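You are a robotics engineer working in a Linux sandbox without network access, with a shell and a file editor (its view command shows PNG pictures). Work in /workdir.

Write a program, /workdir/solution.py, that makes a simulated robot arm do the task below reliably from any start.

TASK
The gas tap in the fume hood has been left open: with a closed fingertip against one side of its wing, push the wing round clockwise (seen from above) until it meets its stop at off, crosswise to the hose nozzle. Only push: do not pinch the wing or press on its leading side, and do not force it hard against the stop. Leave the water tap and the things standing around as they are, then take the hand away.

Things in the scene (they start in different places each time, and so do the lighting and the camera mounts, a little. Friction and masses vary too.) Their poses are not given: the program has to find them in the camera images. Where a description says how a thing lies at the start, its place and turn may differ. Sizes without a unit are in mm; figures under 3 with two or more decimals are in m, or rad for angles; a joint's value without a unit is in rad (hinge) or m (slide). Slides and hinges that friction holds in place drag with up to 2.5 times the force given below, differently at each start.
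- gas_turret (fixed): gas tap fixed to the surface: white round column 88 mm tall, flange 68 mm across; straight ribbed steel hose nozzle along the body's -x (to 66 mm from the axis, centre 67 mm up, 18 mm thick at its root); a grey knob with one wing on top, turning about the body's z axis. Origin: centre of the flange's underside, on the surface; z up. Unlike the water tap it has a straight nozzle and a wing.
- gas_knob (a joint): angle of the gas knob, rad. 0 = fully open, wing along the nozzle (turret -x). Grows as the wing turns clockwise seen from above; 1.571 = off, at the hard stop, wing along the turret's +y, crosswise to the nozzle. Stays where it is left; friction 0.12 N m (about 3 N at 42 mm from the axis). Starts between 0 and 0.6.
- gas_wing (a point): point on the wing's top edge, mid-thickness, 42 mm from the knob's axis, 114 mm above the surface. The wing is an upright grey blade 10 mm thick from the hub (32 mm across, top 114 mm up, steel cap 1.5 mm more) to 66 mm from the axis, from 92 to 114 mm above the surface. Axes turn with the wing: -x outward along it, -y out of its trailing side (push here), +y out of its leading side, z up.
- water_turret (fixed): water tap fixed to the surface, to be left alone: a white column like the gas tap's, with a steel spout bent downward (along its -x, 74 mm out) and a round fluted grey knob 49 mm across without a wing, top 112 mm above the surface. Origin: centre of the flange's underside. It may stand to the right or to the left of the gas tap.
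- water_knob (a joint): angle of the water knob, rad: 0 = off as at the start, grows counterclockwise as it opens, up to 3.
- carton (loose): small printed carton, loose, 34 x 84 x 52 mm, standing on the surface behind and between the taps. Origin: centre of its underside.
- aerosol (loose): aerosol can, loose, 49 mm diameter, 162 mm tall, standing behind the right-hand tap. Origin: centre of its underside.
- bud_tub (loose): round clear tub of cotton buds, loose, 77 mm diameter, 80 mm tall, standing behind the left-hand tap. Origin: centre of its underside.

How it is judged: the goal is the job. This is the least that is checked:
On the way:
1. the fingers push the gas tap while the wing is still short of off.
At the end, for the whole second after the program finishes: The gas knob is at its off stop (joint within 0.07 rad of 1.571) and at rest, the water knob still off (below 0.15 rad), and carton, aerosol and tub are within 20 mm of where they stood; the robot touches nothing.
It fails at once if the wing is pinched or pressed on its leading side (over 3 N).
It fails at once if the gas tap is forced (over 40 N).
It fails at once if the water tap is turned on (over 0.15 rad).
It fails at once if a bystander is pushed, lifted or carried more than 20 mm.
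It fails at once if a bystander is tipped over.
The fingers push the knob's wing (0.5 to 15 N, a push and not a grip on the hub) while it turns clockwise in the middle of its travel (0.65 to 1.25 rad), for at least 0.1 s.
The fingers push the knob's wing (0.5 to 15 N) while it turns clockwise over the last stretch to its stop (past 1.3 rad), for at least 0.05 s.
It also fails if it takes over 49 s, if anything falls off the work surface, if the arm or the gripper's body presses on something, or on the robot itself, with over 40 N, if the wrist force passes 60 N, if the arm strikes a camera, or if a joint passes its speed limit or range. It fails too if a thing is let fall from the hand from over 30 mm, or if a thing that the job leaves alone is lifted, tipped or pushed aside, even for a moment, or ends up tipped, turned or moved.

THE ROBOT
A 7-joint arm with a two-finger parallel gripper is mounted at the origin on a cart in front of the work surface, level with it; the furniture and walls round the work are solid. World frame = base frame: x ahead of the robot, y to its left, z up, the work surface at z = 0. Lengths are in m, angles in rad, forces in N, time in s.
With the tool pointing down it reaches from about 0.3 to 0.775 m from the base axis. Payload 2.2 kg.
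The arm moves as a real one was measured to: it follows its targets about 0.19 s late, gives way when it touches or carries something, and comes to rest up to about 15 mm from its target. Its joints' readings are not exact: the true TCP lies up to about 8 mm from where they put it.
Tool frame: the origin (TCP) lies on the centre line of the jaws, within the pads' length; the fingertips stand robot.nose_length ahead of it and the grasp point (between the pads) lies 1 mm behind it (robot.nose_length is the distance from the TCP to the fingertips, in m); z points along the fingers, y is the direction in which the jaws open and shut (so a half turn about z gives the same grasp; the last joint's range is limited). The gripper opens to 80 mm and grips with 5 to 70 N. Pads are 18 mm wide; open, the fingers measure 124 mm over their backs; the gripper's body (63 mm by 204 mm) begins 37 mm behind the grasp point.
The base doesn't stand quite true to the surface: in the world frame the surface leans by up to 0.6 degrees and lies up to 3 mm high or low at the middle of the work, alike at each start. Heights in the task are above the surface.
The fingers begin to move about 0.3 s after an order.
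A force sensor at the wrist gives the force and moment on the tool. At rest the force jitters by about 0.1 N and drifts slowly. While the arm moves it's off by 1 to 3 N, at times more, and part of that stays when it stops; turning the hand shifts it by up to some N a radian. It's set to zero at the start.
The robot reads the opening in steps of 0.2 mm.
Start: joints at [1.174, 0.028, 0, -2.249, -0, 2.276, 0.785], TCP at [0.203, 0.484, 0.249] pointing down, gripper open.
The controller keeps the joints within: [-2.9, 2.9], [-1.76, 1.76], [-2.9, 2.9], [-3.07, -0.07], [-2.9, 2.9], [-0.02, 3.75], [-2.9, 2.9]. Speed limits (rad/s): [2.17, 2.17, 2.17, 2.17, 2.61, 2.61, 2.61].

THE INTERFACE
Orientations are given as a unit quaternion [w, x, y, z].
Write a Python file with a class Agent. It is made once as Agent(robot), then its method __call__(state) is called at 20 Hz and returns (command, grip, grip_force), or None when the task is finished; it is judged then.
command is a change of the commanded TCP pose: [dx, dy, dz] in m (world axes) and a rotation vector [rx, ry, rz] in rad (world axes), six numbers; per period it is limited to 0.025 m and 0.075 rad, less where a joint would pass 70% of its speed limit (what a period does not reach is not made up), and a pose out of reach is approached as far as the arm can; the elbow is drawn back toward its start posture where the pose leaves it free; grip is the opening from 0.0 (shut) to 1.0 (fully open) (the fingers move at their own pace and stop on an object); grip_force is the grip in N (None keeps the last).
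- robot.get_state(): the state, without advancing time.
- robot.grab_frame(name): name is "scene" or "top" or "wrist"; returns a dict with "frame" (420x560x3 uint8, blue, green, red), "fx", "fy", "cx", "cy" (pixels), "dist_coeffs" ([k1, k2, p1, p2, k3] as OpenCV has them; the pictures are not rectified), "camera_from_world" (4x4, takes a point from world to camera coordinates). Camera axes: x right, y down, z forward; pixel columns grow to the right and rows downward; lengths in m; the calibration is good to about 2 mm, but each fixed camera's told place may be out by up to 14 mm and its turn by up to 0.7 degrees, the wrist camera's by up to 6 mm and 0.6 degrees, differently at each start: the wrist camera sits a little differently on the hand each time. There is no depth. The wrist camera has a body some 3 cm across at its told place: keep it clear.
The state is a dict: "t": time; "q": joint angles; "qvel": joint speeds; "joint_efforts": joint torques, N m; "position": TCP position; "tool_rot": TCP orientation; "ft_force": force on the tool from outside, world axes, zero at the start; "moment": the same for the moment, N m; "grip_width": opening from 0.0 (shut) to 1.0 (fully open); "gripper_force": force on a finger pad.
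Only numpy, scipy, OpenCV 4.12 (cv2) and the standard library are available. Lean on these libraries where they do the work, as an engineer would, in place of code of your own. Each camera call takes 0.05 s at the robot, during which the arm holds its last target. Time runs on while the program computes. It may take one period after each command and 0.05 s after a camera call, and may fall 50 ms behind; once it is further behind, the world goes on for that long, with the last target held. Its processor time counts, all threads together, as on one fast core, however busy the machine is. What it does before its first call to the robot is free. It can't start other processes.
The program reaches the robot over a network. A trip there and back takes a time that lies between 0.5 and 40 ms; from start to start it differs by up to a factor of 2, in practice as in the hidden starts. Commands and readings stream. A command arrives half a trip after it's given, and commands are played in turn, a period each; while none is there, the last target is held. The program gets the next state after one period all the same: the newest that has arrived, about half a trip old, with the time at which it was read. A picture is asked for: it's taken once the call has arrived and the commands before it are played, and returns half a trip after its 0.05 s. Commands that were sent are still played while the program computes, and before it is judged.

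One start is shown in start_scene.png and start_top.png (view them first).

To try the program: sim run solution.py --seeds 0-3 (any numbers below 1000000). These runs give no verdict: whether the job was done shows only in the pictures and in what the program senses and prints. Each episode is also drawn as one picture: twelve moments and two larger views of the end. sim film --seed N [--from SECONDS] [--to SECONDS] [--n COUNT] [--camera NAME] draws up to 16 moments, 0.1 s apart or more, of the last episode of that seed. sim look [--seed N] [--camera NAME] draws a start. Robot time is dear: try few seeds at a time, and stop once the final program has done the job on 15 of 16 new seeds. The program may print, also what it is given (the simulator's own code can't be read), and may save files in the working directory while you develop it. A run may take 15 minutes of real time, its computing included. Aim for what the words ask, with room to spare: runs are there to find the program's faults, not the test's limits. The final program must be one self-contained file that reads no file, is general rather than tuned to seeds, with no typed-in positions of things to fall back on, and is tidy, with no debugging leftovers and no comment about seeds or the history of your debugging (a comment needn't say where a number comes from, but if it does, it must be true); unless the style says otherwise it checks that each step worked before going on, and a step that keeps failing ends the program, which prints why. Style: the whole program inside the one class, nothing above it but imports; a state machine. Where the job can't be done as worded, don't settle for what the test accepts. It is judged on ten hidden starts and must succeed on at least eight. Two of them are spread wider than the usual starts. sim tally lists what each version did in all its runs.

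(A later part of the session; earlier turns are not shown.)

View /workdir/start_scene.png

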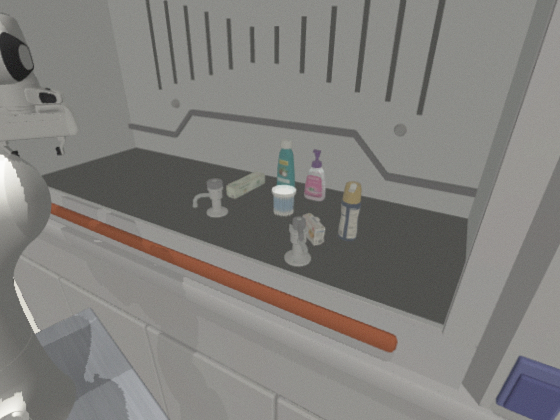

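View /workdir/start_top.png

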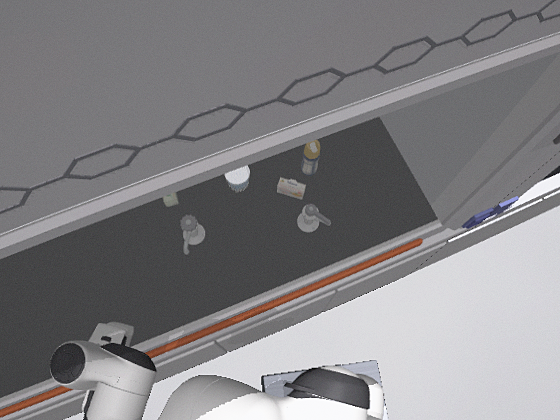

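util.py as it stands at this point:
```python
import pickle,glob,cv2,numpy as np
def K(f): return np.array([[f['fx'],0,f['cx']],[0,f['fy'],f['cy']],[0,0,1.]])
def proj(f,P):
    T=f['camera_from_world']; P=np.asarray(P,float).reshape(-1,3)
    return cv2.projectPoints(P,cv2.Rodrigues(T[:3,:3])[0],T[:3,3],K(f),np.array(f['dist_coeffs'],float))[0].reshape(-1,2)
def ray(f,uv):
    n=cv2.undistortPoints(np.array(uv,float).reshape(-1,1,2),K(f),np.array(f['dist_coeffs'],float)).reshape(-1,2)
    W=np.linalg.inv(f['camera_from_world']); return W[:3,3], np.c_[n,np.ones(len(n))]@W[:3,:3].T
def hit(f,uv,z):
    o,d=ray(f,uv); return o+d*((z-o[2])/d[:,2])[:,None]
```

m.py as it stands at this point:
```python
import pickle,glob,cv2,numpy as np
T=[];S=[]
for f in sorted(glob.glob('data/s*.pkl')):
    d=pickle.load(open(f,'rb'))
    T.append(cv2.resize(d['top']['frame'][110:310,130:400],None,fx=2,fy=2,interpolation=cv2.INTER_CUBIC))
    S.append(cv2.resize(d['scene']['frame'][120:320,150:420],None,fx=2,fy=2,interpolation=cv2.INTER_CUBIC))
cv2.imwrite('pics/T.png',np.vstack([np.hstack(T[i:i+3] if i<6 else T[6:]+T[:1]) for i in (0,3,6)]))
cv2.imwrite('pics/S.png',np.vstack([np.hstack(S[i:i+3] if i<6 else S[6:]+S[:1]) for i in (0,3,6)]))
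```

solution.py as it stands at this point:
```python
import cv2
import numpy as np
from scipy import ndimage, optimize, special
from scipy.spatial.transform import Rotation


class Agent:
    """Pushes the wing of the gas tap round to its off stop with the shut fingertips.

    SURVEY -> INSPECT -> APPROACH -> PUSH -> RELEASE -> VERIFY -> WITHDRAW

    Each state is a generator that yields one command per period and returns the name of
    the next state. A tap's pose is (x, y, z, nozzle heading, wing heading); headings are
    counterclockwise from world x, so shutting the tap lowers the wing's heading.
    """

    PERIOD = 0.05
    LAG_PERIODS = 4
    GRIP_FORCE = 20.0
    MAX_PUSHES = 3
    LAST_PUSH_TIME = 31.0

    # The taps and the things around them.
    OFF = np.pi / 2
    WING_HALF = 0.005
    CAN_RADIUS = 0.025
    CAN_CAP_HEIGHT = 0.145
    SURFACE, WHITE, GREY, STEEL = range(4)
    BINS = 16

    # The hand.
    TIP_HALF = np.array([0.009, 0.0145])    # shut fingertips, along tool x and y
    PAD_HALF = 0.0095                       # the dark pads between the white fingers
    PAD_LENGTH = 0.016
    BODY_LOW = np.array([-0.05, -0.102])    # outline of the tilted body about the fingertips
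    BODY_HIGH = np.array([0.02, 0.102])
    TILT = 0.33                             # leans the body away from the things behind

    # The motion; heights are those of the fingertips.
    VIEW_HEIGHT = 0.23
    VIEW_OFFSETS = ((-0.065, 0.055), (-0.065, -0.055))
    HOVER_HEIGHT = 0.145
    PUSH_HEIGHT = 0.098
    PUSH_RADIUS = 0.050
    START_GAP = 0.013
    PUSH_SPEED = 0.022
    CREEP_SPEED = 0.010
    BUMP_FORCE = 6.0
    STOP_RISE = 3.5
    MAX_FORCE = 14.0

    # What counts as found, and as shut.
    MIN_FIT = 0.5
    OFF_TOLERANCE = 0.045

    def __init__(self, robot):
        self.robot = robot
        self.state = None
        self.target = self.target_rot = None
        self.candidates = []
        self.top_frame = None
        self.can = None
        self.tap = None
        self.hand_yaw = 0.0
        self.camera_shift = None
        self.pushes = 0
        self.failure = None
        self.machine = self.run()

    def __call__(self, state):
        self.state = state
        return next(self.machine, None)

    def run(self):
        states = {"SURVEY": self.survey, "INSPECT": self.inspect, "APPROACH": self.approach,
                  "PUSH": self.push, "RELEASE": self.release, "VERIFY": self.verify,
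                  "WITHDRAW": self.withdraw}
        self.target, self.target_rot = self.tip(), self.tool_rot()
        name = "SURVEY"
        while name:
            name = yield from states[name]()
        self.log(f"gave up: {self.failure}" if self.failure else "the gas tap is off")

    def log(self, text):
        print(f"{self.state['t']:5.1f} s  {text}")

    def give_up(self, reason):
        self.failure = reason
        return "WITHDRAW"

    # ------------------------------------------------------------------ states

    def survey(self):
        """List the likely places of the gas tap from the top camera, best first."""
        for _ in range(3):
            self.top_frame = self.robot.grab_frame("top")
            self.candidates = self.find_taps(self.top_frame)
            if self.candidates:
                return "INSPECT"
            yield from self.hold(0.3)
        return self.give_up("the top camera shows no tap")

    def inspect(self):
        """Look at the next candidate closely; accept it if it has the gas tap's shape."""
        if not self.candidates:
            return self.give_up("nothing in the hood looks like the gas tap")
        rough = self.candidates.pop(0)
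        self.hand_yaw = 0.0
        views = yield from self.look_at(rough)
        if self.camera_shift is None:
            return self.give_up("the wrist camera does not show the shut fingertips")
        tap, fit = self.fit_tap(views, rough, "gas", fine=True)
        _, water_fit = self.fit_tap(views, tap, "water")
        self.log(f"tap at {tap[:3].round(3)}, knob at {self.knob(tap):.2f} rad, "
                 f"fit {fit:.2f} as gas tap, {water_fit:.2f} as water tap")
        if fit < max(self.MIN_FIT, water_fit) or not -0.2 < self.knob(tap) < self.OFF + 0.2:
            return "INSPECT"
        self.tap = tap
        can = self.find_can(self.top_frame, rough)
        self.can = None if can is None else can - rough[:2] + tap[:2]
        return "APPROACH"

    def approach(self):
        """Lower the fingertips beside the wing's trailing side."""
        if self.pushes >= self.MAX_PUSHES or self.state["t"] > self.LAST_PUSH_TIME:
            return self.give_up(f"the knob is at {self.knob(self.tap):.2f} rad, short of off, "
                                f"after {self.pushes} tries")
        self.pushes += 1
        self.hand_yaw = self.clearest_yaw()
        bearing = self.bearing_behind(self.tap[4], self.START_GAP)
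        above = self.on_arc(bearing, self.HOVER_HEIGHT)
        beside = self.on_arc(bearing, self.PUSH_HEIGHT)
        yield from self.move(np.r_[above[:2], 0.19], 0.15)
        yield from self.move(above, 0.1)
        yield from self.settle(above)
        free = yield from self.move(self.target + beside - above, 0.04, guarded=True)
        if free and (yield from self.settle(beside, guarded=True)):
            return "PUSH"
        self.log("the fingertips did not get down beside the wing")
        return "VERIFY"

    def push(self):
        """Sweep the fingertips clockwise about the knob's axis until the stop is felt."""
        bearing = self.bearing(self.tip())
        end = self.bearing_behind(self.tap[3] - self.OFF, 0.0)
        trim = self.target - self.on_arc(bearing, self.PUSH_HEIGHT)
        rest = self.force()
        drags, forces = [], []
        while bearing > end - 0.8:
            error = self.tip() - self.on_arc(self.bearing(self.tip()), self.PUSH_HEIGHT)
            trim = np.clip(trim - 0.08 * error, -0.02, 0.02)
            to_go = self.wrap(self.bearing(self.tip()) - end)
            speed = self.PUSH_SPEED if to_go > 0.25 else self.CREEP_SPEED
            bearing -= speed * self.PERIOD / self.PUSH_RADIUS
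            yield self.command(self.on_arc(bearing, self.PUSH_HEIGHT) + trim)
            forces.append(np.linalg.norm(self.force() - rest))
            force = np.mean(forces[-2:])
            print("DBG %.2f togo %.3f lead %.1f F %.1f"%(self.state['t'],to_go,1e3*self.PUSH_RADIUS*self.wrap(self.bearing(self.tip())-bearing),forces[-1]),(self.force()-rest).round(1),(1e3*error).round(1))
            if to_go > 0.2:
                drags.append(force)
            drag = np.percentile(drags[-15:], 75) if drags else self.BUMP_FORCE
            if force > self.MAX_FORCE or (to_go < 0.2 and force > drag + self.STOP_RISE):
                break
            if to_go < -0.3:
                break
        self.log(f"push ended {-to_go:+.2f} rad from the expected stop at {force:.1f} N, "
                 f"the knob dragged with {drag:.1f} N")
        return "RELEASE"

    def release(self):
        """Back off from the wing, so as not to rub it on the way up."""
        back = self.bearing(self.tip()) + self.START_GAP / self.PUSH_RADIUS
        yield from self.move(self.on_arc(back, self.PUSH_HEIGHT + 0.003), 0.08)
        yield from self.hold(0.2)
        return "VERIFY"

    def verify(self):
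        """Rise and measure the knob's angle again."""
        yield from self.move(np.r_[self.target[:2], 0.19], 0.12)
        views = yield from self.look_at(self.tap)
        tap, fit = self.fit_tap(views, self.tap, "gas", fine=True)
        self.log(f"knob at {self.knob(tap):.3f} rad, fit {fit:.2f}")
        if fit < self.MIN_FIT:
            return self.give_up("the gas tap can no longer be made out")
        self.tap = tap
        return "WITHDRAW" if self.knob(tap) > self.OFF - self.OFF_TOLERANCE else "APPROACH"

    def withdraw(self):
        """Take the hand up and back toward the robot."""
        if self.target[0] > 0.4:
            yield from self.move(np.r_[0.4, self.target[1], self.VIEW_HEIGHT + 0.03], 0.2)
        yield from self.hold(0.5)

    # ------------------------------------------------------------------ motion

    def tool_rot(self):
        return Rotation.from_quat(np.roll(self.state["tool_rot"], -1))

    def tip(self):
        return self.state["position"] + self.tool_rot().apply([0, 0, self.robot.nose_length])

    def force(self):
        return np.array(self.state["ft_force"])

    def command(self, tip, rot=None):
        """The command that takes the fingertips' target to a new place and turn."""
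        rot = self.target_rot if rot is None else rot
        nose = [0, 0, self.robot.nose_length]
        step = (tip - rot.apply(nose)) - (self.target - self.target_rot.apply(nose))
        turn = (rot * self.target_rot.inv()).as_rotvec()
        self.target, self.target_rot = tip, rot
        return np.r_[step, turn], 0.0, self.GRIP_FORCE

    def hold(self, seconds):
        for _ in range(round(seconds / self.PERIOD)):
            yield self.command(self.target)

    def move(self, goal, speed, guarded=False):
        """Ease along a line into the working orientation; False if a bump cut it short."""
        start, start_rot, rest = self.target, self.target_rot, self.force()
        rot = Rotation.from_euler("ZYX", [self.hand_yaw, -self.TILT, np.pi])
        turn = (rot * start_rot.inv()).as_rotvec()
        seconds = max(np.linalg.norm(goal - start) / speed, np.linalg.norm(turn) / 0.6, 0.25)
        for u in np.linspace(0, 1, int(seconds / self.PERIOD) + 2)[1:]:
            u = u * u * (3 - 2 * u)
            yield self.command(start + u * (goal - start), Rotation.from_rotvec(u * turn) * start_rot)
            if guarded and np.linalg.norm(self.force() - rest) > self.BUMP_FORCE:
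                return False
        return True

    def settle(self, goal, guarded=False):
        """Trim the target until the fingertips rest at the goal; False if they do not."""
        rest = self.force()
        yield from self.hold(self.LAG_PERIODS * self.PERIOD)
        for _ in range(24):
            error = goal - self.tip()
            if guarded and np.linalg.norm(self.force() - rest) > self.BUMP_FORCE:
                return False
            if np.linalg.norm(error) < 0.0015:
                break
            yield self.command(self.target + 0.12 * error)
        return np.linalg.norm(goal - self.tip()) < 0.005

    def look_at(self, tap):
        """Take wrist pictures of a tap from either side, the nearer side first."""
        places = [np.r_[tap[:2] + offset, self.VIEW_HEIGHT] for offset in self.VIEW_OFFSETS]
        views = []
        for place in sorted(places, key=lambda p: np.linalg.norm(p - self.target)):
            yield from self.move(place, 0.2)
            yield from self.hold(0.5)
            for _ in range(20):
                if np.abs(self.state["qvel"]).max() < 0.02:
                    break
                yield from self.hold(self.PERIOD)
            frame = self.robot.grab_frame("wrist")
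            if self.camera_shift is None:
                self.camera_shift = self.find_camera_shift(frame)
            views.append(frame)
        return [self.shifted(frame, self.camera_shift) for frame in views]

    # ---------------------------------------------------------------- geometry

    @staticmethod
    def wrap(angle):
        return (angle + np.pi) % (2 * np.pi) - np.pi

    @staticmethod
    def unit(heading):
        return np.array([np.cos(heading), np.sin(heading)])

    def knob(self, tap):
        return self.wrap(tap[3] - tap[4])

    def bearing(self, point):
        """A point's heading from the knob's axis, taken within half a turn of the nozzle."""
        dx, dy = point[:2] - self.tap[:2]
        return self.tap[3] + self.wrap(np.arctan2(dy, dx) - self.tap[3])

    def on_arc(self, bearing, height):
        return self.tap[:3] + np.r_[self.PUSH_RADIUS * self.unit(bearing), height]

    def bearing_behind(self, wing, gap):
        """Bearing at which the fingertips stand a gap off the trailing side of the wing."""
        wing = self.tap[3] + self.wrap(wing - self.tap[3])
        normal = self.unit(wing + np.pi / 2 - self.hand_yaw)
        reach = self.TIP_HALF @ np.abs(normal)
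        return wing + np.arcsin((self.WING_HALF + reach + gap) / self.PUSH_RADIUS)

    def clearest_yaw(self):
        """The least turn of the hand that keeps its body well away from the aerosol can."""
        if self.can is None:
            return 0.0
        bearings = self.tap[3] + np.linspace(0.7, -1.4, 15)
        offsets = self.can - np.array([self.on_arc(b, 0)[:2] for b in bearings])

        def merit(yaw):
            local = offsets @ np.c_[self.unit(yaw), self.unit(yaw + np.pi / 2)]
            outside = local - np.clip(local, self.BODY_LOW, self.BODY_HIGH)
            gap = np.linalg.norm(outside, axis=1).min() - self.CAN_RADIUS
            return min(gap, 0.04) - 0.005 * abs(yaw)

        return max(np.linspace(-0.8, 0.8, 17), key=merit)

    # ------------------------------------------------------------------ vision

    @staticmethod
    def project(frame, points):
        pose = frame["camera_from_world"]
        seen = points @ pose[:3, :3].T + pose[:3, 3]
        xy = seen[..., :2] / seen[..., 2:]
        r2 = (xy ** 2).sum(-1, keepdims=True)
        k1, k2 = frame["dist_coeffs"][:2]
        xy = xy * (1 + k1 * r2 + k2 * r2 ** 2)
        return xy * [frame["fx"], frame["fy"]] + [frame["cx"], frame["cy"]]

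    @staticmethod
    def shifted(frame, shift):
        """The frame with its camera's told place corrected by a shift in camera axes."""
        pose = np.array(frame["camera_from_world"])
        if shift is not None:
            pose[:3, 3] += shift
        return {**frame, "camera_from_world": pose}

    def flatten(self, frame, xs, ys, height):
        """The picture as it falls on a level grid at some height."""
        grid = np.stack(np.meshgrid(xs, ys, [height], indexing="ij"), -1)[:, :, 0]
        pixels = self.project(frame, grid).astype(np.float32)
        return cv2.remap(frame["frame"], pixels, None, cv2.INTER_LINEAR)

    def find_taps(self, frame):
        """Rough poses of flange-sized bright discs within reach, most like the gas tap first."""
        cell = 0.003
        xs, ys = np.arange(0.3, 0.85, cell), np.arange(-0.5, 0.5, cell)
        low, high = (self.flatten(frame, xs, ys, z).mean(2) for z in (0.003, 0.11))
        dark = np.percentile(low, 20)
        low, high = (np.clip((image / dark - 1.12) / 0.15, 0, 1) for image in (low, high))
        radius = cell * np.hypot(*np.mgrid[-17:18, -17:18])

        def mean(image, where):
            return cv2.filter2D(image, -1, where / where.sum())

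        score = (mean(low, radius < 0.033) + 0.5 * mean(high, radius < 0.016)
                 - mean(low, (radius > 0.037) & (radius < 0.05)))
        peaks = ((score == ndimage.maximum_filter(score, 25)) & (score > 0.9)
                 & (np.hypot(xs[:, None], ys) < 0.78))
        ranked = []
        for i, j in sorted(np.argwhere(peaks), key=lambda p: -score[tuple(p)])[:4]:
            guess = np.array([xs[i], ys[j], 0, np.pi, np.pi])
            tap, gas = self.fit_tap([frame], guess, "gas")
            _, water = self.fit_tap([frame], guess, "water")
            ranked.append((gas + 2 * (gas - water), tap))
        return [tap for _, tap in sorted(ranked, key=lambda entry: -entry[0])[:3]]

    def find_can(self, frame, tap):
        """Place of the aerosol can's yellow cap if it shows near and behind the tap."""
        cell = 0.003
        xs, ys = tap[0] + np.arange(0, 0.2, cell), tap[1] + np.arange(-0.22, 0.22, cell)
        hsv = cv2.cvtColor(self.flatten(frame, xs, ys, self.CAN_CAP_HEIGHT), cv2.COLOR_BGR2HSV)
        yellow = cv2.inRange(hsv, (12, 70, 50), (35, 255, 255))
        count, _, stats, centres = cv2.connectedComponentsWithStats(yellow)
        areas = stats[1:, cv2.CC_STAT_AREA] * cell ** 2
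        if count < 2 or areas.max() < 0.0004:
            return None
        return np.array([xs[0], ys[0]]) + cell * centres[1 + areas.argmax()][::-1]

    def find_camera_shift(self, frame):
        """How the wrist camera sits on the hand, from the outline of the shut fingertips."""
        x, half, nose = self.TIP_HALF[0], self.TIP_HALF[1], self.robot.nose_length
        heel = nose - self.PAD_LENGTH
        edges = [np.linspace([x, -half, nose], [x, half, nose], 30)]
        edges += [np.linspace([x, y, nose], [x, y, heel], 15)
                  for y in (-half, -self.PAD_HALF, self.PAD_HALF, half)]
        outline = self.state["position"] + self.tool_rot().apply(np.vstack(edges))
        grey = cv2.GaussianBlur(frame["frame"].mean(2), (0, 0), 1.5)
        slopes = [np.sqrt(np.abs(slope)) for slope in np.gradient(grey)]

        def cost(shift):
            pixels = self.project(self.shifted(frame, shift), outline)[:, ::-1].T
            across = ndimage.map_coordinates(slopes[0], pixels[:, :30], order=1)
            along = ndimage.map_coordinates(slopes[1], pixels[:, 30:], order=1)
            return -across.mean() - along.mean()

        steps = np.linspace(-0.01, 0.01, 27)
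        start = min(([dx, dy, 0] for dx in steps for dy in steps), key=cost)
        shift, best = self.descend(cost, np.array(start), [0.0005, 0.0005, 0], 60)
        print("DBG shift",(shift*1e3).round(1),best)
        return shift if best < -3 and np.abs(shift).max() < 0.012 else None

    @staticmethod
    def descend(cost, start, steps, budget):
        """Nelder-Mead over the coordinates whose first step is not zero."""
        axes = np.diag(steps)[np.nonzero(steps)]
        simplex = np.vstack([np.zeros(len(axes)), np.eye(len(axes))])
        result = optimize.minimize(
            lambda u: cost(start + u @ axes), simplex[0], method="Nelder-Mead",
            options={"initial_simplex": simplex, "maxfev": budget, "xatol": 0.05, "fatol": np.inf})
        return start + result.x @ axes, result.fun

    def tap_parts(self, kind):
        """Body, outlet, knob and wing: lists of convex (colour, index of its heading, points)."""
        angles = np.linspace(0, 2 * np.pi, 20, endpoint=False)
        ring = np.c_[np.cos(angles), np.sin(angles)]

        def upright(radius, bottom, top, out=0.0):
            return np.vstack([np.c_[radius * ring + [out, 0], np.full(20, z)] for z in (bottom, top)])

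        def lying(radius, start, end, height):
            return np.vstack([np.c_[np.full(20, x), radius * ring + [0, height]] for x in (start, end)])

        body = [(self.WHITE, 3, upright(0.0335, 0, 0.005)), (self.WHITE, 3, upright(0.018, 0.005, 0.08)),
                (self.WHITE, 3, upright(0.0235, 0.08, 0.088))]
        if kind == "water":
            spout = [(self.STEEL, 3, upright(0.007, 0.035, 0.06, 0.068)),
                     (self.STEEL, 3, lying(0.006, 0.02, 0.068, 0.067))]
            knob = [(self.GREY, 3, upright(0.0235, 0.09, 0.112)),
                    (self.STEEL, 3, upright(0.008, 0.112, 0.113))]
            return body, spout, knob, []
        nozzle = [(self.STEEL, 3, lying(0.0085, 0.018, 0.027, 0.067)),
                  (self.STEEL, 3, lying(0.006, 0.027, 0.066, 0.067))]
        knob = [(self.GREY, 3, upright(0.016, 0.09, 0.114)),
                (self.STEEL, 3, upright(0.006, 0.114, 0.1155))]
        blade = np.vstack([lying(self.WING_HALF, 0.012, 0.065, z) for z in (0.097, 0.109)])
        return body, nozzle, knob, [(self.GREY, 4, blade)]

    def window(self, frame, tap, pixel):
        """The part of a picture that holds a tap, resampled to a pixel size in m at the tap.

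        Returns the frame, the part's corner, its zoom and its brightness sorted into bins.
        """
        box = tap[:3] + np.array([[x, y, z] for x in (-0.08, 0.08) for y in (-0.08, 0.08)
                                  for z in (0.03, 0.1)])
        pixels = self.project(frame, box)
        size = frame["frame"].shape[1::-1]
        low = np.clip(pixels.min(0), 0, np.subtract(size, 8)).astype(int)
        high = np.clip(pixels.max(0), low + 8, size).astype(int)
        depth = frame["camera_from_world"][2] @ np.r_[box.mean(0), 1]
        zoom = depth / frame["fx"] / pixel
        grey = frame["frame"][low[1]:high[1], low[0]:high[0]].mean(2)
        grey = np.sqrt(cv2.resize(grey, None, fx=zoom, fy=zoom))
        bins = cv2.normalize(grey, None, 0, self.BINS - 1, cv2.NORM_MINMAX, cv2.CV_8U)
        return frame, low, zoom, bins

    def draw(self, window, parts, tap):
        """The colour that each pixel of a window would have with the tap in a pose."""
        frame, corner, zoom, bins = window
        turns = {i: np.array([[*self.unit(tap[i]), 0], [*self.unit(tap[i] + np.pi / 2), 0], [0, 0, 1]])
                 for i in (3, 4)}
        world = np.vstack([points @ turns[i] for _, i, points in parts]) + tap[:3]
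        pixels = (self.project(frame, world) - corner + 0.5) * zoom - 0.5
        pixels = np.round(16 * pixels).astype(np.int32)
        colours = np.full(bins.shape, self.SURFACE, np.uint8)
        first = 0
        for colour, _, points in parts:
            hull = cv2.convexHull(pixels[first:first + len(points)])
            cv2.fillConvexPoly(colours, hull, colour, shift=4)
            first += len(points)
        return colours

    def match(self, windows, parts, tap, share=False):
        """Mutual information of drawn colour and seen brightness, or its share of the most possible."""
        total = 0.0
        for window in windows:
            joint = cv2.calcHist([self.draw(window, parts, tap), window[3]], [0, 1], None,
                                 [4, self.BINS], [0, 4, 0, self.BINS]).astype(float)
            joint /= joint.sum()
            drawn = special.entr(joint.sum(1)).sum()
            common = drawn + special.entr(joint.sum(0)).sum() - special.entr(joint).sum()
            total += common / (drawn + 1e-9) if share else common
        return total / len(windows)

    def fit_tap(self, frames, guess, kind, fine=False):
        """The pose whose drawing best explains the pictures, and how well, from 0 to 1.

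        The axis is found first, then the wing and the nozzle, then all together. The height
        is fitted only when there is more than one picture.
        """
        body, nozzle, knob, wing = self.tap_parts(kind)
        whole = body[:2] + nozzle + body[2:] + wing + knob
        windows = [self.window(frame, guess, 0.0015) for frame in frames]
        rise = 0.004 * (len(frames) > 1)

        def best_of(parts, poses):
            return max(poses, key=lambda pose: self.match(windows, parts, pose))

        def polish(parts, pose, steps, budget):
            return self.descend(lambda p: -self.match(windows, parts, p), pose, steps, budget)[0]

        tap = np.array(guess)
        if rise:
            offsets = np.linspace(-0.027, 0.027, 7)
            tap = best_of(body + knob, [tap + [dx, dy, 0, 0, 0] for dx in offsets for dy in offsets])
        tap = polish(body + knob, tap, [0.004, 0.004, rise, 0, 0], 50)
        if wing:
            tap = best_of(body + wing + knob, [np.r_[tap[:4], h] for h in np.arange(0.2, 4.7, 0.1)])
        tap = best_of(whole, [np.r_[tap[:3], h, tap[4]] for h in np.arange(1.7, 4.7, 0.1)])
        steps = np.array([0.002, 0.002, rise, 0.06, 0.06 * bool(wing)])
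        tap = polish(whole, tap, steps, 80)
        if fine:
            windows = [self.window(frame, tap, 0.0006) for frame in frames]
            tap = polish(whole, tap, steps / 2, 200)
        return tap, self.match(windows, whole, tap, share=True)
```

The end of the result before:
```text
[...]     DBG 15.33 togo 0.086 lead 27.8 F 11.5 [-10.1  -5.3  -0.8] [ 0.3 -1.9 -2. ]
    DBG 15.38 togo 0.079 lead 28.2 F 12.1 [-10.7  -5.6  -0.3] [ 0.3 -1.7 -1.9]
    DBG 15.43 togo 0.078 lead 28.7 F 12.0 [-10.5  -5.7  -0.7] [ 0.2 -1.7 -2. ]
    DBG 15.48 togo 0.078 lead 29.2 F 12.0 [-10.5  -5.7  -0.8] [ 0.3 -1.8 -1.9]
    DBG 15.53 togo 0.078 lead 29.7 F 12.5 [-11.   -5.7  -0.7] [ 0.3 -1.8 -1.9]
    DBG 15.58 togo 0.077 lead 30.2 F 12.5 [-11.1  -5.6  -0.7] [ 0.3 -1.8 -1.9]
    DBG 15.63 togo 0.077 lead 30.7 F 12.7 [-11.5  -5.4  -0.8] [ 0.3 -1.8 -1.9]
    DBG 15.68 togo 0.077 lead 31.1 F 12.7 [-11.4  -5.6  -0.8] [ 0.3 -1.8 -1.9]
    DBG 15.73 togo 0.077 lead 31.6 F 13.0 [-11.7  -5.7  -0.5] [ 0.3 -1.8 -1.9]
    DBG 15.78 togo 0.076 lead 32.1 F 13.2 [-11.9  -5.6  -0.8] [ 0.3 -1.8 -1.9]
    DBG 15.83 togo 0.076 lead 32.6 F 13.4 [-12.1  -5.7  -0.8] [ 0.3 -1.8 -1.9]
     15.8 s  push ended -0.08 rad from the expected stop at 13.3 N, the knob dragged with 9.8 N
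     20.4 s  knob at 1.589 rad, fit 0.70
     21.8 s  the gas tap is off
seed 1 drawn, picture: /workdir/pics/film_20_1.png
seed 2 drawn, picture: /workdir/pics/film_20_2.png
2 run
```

```bash
cd /workdir; sim film --seed 1 --from 9.5 --to 18.5 --n 12 --camera wrist; sim film --seed 1 --from 9.5 --to 18.5 --n 6 --camera scene
```

```text
picture: /workdir/pics/part_0_1.png
picture: /workdir/pics/part_1_1.png
```

View /workdir/pics/part_0_1.png

View /workdir/pics/part_1_1.png

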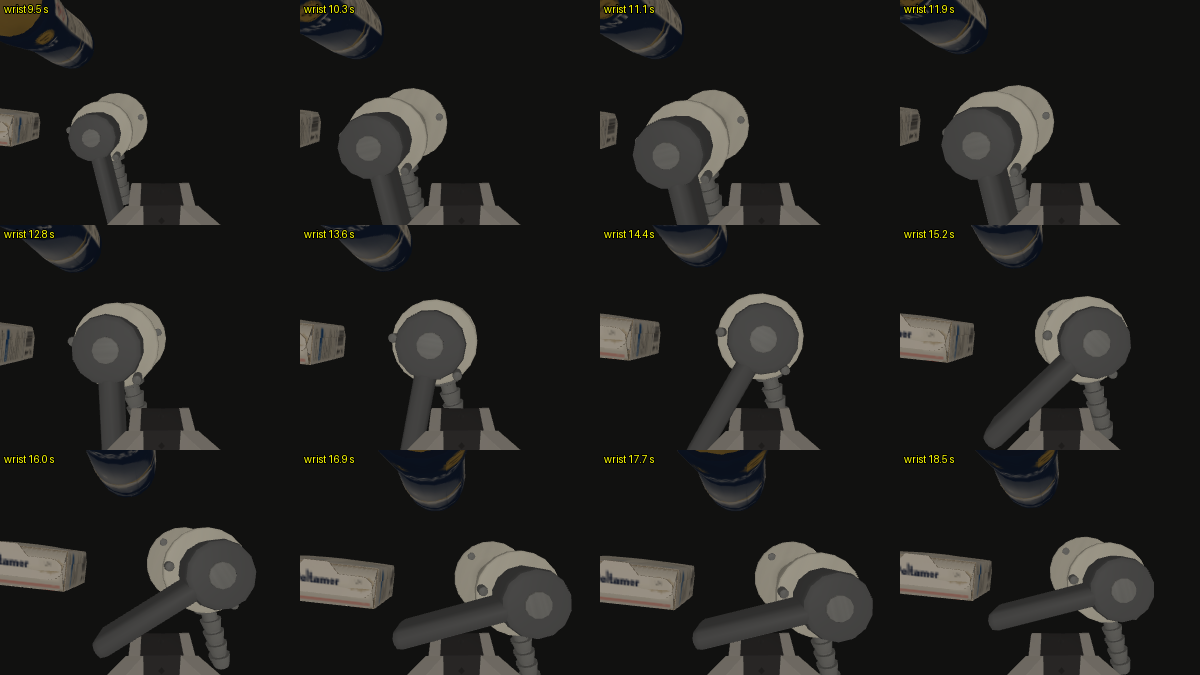

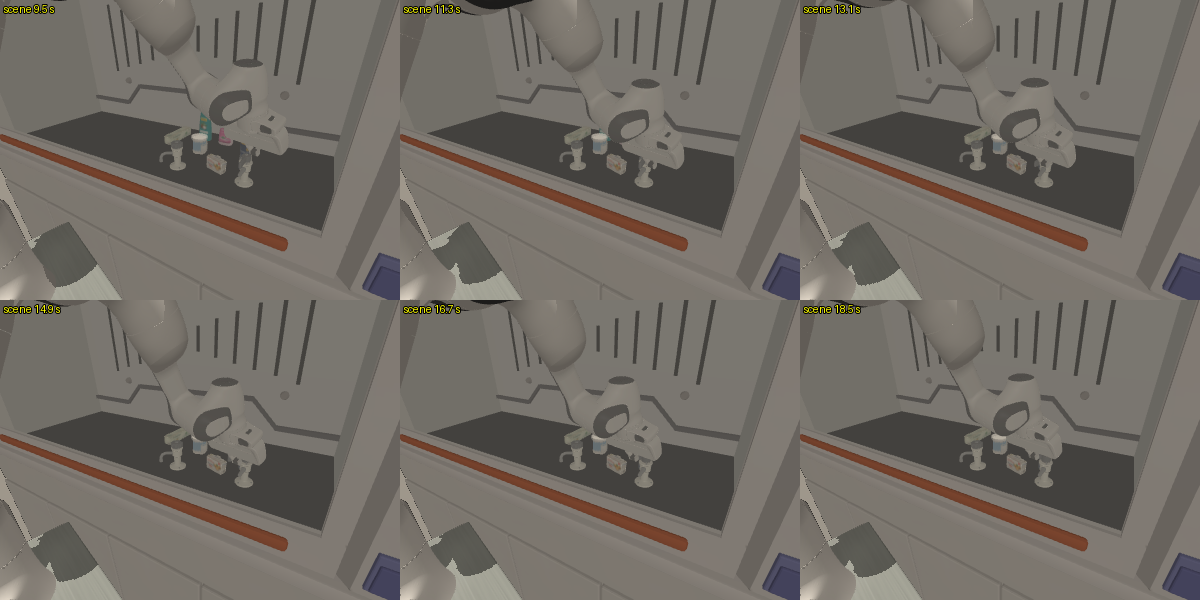

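```bash
cd /workdir; python3 - <<'E'
s=open('solution.py').read()
a=s.index('    def push(self)'); b=s.index('    def release')
s=s[:a]+'''    def push(self):
        """Sweep the fingertips clockwise about the knob's axis until the stop is felt.

        At the stop the fingertips stall while the force across the wing rises above the drag.
        """
        end = self.bearing_behind(self.tap[3] - self.OFF, 0.0)
        rest = self.force()
        bearings, forces, drags = [], [], []
        outcome = "ran out of time"
        while self.state["t"] < self.PUSH_DEADLINE:
            bearing = self.bearing(self.tip())
            bearings.append(bearing)
            forces.append(self.force() - rest)
            force = np.mean(forces[-3:], axis=0)
            across = force[:2] @ self.unit(bearing - self.WING_AHEAD + np.pi / 2)
            stalled = self.PUSH_RADIUS * (bearings[-6:][0] - bearing) < self.STALL_TRAVEL
            if not stalled and across > self.TOUCH_FORCE:
                drags.append(across)
            drag = np.median(drags[-12:]) if len(drags) >= 8 else self.MOST_DRAG
            near_stop = bearing - end < self.STOP_ZONE
            error = self.tip() - self.on_arc(bearing, self.PUSH_HEIGHT)
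            print("DBG %.2f togo %.3f lead %.1f F %.1f ac %.1f dr %.1f st %d r %.1f z %.1f"%(self.state['t'],bearing-end,1e3*np.linalg.norm(self.target-self.tip()),np.linalg.norm(force),across,drag,stalled,1e3*error[:2]@self.unit(bearing),1e3*error[2]))
            if near_stop and stalled and across > drag + self.STOP_RISE:
                outcome = "met the stop"
                break
            if np.linalg.norm(force) > self.MAX_FORCE:
                outcome = "reached the force limit"
                break
            if bearing < end - self.STOP_ZONE or np.linalg.norm(self.target - self.tip()) > self.MAX_LEAD:
                outcome = "found no stop"
                break
            speed = self.CREEP_SPEED if near_stop else self.PUSH_SPEED
            onward = np.r_[self.unit(self.bearing(self.target) - np.pi / 2), 0]
            yield self.command(self.target + speed * self.PERIOD * onward - self.TRIM_GAIN * error)
        self.log(f"the push {outcome}, at {np.linalg.norm(self.force() - rest):.1f} N")
        return "RELEASE"

'''+s[b:]
a=s.index('    def find_camera_shift'); b=s.index('    @staticmethod\n    def descend')
s=s[:a]+'''    def find_camera_shift(self, frame):
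        """How the wrist camera sits on the hand, from the borders of the shut pads.

        The two borders between dark pad and white finger show against any background, and
        they end at the fingertips.
        """
        beyond = np.linspace(-self.PAD_LENGTH, 0.004, 40)
        weights = np.where(beyond < 0, 1.0, -1.0) / np.sum(beyond < 0)
        borders = self.state["position"] + self.tool_rot().apply(
            [[self.TIP_HALF[0], y, self.robot.nose_length + z]
             for y in (-self.PAD_HALF, self.PAD_HALF) for z in beyond])
        slope = np.gradient(cv2.GaussianBlur(frame["frame"].mean(2), (0, 0), 2), axis=1)

        def cost(shift):
            pixels = self.project(self.shifted(frame, shift), borders)
            left, right = ndimage.map_coordinates(slope, pixels[:, ::-1].T, order=1).reshape(2, -1)
            return weights @ (left - right)

        steps = np.linspace(-0.011, 0.011, 31)
        start = min(([dx, dy, 0] for dx in steps for dy in steps), key=cost)
        shift, best = self.descend(cost, np.array(start), [0.0005, 0.0005, 0], 60)
        print("DBG shift",(shift*1e3).round(1),best)
        return shift if best < -self.MIN_PAD_CONTRAST else None

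'''+s[b:]
s=s.replace('''    START_GAP = 0.013
    PUSH_SPEED = 0.022
    CREEP_SPEED = 0.010
    BUMP_FORCE = 6.0
    STOP_RISE = 3.5
    MAX_FORCE = 14.0
''','''    START_GAP = 0.018
    BACK_OFF = 0.015
    PUSH_SPEED = 0.022
    CREEP_SPEED = 0.012
    TRIM_GAIN = 0.1                         # share of a position error made up per period
    MAX_LEAD = 0.06                         # of the target over the yielding arm

    # Feeling for the stop.
    WING_AHEAD = 0.38                       # angle from the pushing fingertips to the wing
    STOP_ZONE = 0.3                         # angle either side of where the stop should be
    STALL_TRAVEL = 0.0004                   # in five periods
    TOUCH_FORCE = 1.5
    MOST_DRAG = 7.5
    STOP_RISE = 2.0
    BUMP_FORCE = 6.0
    MAX_FORCE = 16.0
''')
s=s.replace('PUSH_RADIUS = 0.050','PUSH_RADIUS = 0.052').replace('LAST_PUSH_TIME = 31.0','LAST_PUSH_TIME = 30.0\n    PUSH_DEADLINE = 41.0')
s=s.replace('    MIN_FIT = 0.5\n','    MIN_FIT = 0.5\n    MIN_PAD_CONTRAST = 12.0\n')
s=s.replace('self.START_GAP / self.PUSH_RADIUS','self.BACK_OFF / self.PUSH_RADIUS').replace('self.target + 0.12 * error','self.target + self.TRIM_GAIN * error')
s=s.replace('''        if self.target[0] > 0.4:
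            yield from self.move(np.r_[0.4, self.target[1], self.VIEW_HEIGHT + 0.03], 0.2)''','''        if self.pushes:
            yield from self.move(self.target + [-0.08, 0, 0.03], 0.15)''')
s=s.replace('    HOVER_HEIGHT = 0.145','    CLEAR_HEIGHT = 0.19\n    HOVER_HEIGHT = 0.145').replace(', 0.19]',', self.CLEAR_HEIGHT]')
open('solution.py','w').write(s)
E
cat > t2.py <<'E'
from util import *
import types
from solution import Agent
A=Agent(types.SimpleNamespace(nose_length=.008))
for fn in sorted(glob.glob('w/w*.pkl')):
    d=pickle.load(open(fn,'rb')); print(fn)
    for f,st in d['v']:
        A.state=st; A.find_camera_shift(f)
E
python3 t2.py
```

```text
w/w0.562_0.185.pkl
DBG shift [-3.7  5.5  0. ] -53.04734825620212
DBG shift [-3.8  5.5  0. ] -53.05144858062467
DBG shift [-3.9  5.5  0. ] -53.61053617402347
DBG shift [-3.8  5.4  0. ] -48.44940948299571
DBG shift [-3.9  5.4  0. ] -53.346630669811184
DBG shift [-3.8  5.4  0. ] -53.633903744589624
w/w0.580_0.221.pkl
DBG shift [-1.5  3.4  0. ] -52.627662251712785
DBG shift [-1.6  3.5  0. ] -52.641719567580004
DBG shift [-1.7  3.5  0. ] -52.41383101068382
DBG shift [-1.6  3.4  0. ] -52.44974172107354
DBG shift [-1.7  3.5  0. ] -50.25838540624555
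DBG shift [-1.6  3.4  0. ] -50.093784121024775
w/w0.586_0.131.pkl
DBG shift [0.8 3.4 0. ] -50.50118417535588
DBG shift [0.7 3.5 0. ] -50.438291013056705
DBG shift [0.7 3.4 0. ] -50.27186569389179
DBG shift [0.8 3.5 0. ] -48.86266671474356
DBG shift [0.7 3.4 0. ] -48.69788837246353
DBG shift [0.7 3.5 0. ] -48.63614471884762
w/w0.607_0.272.pkl
DBG shift [0.7 6.7 0. ] -47.85543799063193
DBG shift [0.7 6.8 0. ] -48.50386604612491
DBG shift [0.6 6.7 0. ] -47.878027575914274
DBG shift [0.7 6.7 0. ] -50.257362200428894
DBG shift [0.6 6.8 0. ] -49.55195440460172
DBG shift [0.7 6.8 0. ] -49.71006375922078
w/w0.616_0.221.pkl
DBG shift [2.5 6.5 0. ] -52.86106281790403
DBG shift [2.5 6.6 0. ] -52.32709916159478
DBG shift [2.4 6.5 0. ] -52.85264563774526
DBG shift [2.5 6.5 0. ] -52.050768566074
DBG shift [2.4 6.5 0. ] -51.92943340410969
DBG shift [2.5 6.5 0. ] -51.920330265344774
```

```bash
cd /workdir; cat > mkdbg.py <<'E'
s=open('solution.py').read()
s+='''
import pickle
_fit=Agent.fit_tap
def fit(self,frames,guess,kind,fine=False):
    r=_fit(self,frames,guess,kind,fine)
    if fine: pickle.dump((frames,guess,r),open('/workdir/v/%.3f_%.3f_%04.1f.pkl'%(guess[0],guess[1],self.state['t']),'wb'))
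    return r
Agent.fit_tap=fit
_cy=Agent.clearest_yaw
def cy(self):
    y=_cy(self); print('can',None if self.can is None else (self.can-self.tap[:2]).round(3),'yaw %.2f nozzle %.2f'%(y,self.tap[3]-np.pi)); return y
Agent.clearest_yaw=cy
'''
open('dbg.py','w').write(s)
E
cat > summ.py <<'E'
import sys
buf=[]
def flush():
    if not buf: return
    import numpy as np
    A=np.array([[float(x) for x in l.split()[1::2]] for l in buf])
    c=np.argmax(A[:,4]>1.5)
    print('      push t %.1f-%.1f togo0 %.2f contact %.2f end %.3f lead max %.0f Fmid %.1f Fend %.1f across %.1f drag %.1f r[%.1f %.1f] z[%.1f %.1f]'%(A[0,0],A[-1,0],A[0,1],A[c,1],A[-1,1],A[:,2].max(),np.median(A[c:,3]),A[-1,3],A[-1,4],A[-1,5],A[:,7].min(),A[:,7].max(),A[:,8].min(),A[:,8].max()))
    buf.clear()
for l in open(sys.argv[1]):
    if 'togo' in l: buf.append(l); continue
    flush()
    if 'printed' not in l: print(l.rstrip().replace('(forces smoothed over 0.04 s; joint_speed as a share of its limit)',''))
E
python3 mkdbg.py; sim run dbg.py --seeds 1-6 > o.txt; python3 summ.py o.txt
```

```text
seed 1: ran (23.3 s, 0.24 s of it while the program computed)
  peaks : {'wrist_N': 6.51, 'joint_speed': 0.31}
    DBG shift [-3.8  5.4  0. ] -48.94837694539951
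      7.0 s  tap at [ 0.673 -0.103  0.002], knob at 0.02 rad, fit 0.77 as gas tap, 0.57 as water tap
    can [0.07  0.055] yaw 0.00 nozzle 0.26
      push t 10.5-17.4 togo0 2.04 contact 1.66 end -0.013 lead max 18 Fmid 4.3 Fend 6.2 across 6.1 drag 3.0 r[-2.1 5.0] z[-6.0 1.8]
     17.4 s  the push met the stop, at 6.2 N
     20.8 s  knob at 1.583 rad, fit 0.73
     22.0 s  the gas tap is off
seed 2: ran (22.96 s, 0.24 s of it while the program computed)
  peaks : {'wrist_N': 12.56, 'joint_speed': 0.27}
    DBG shift [0.8 6.7 0. ] -50.24082513576797
      5.9 s  tap at [0.602 0.266 0.004], knob at 0.39 rad, fit 0.72 as gas tap, 0.63 as water tap
    can None yaw 0.00 nozzle -0.30
      push t 9.8-15.9 togo0 1.73 contact 1.29 end 0.058 lead max 29 Fmid 7.4 Fend 12.0 across 9.6 drag 7.2 r[-7.6 1.2] z[-1.9 0.9]
     15.9 s  the push met the stop, at 12.3 N
     20.4 s  knob at 1.587 rad, fit 0.70
     21.6 s  the gas tap is off
seed 3: ran (23.87 s, 0.17 s of it while the program computed)
  peaks : {'wrist_N': 16.57, 'joint_speed': 0.36}
    DBG shift [0.8 3.5 0. ] -49.1247976260225
      6.5 s  tap at [ 0.539 -0.04   0.004], knob at 0.07 rad, fit 0.82 as gas tap, 0.63 as water tap
    can [0.192 0.006] yaw 0.00 nozzle -0.18
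      push t 9.9-17.0 togo0 2.03 contact 1.63 end 0.056 lead max 24 Fmid 8.0 Fend 14.9 across 10.9 drag 7.3 r[-3.2 3.8] z[-4.5 3.6]
     17.0 s  the push met the stop, at 15.6 N
     21.4 s  knob at 1.578 rad, fit 0.77
     22.6 s  the gas tap is off
seed 4: ran (22.99 s, 0.29 s of it while the program computed)
  peaks : {'wrist_N': 8.91, 'joint_speed': 0.32}
    DBG shift [ 0.1 -0.3  0. ] -41.76795285164027
      5.9 s  tap at [0.539 0.203 0.003], knob at 0.31 rad, fit 0.81 as gas tap, 0.66 as water tap
    can None yaw 0.00 nozzle -0.37
      push t 9.4-15.0 togo0 1.78 contact 1.33 end 0.026 lead max 18 Fmid 3.9 Fend 8.1 across 6.3 drag 3.7 r[-4.1 1.0] z[-1.3 1.3]
     15.0 s  the push met the stop, at 8.4 N
     20.5 s  knob at 1.579 rad, fit 0.80
     21.7 s  the gas tap is off
seed 5: ran (21.51 s, 0.18 s of it while the program computed)
  peaks : {'wrist_N': 9.67, 'joint_speed': 0.33}
    DBG shift [ 1.7 -2.   0. ] -42.49499055102517
      7.2 s  tap at [ 0.613 -0.158  0.003], knob at 0.60 rad, fit 0.77 as gas tap, 0.60 as water tap
    can [0.143 0.087] yaw 0.00 nozzle -0.62
      push t 10.9-15.5 togo0 1.33 contact 0.93 end 0.041 lead max 25 Fmid 6.5 Fend 9.3 across 8.0 drag 5.0 r[-5.5 2.9] z[-2.3 1.2]
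     15.5 s  the push met the stop, at 9.7 N
     19.0 s  knob at 1.565 rad, fit 0.77
     20.2 s  the gas tap is off
seed 6: ran (24.2 s, 0.2 s of it while the program computed)
  peaks : {'wrist_N': 10.78, 'joint_speed': 0.31}
    DBG shift [2.5 4.3 0. ] -46.283506694986634
      5.8 s  tap at [0.563 0.205 0.009], knob at 0.07 rad, fit 0.68 as gas tap, 0.53 as water tap
    can None yaw 0.00 nozzle -0.27
      push t 9.7-16.3 togo0 2.04 contact 1.60 end 0.049 lead max 23 Fmid 5.8 Fend 10.2 across 7.9 drag 5.6 r[-6.5 1.5] z[-1.3 0.8]
     16.3 s  the push met the stop, at 10.4 N
     21.6 s  knob at 1.582 rad, fit 0.63
     22.9 s  the gas tap is off
seed 1 drawn, picture: /workdir/pics/film_26_1.png
seed 2 drawn, picture: /workdir/pics/film_26_2.png
seed 3 drawn, picture: /workdir/pics/film_26_3.png
seed 4 drawn, picture: /workdir/pics/film_26_4.png
seed 5 drawn, picture: /workdir/pics/film_26_5.png
seed 6 drawn, picture: /workdir/pics/film_26_6.png
6 run
```

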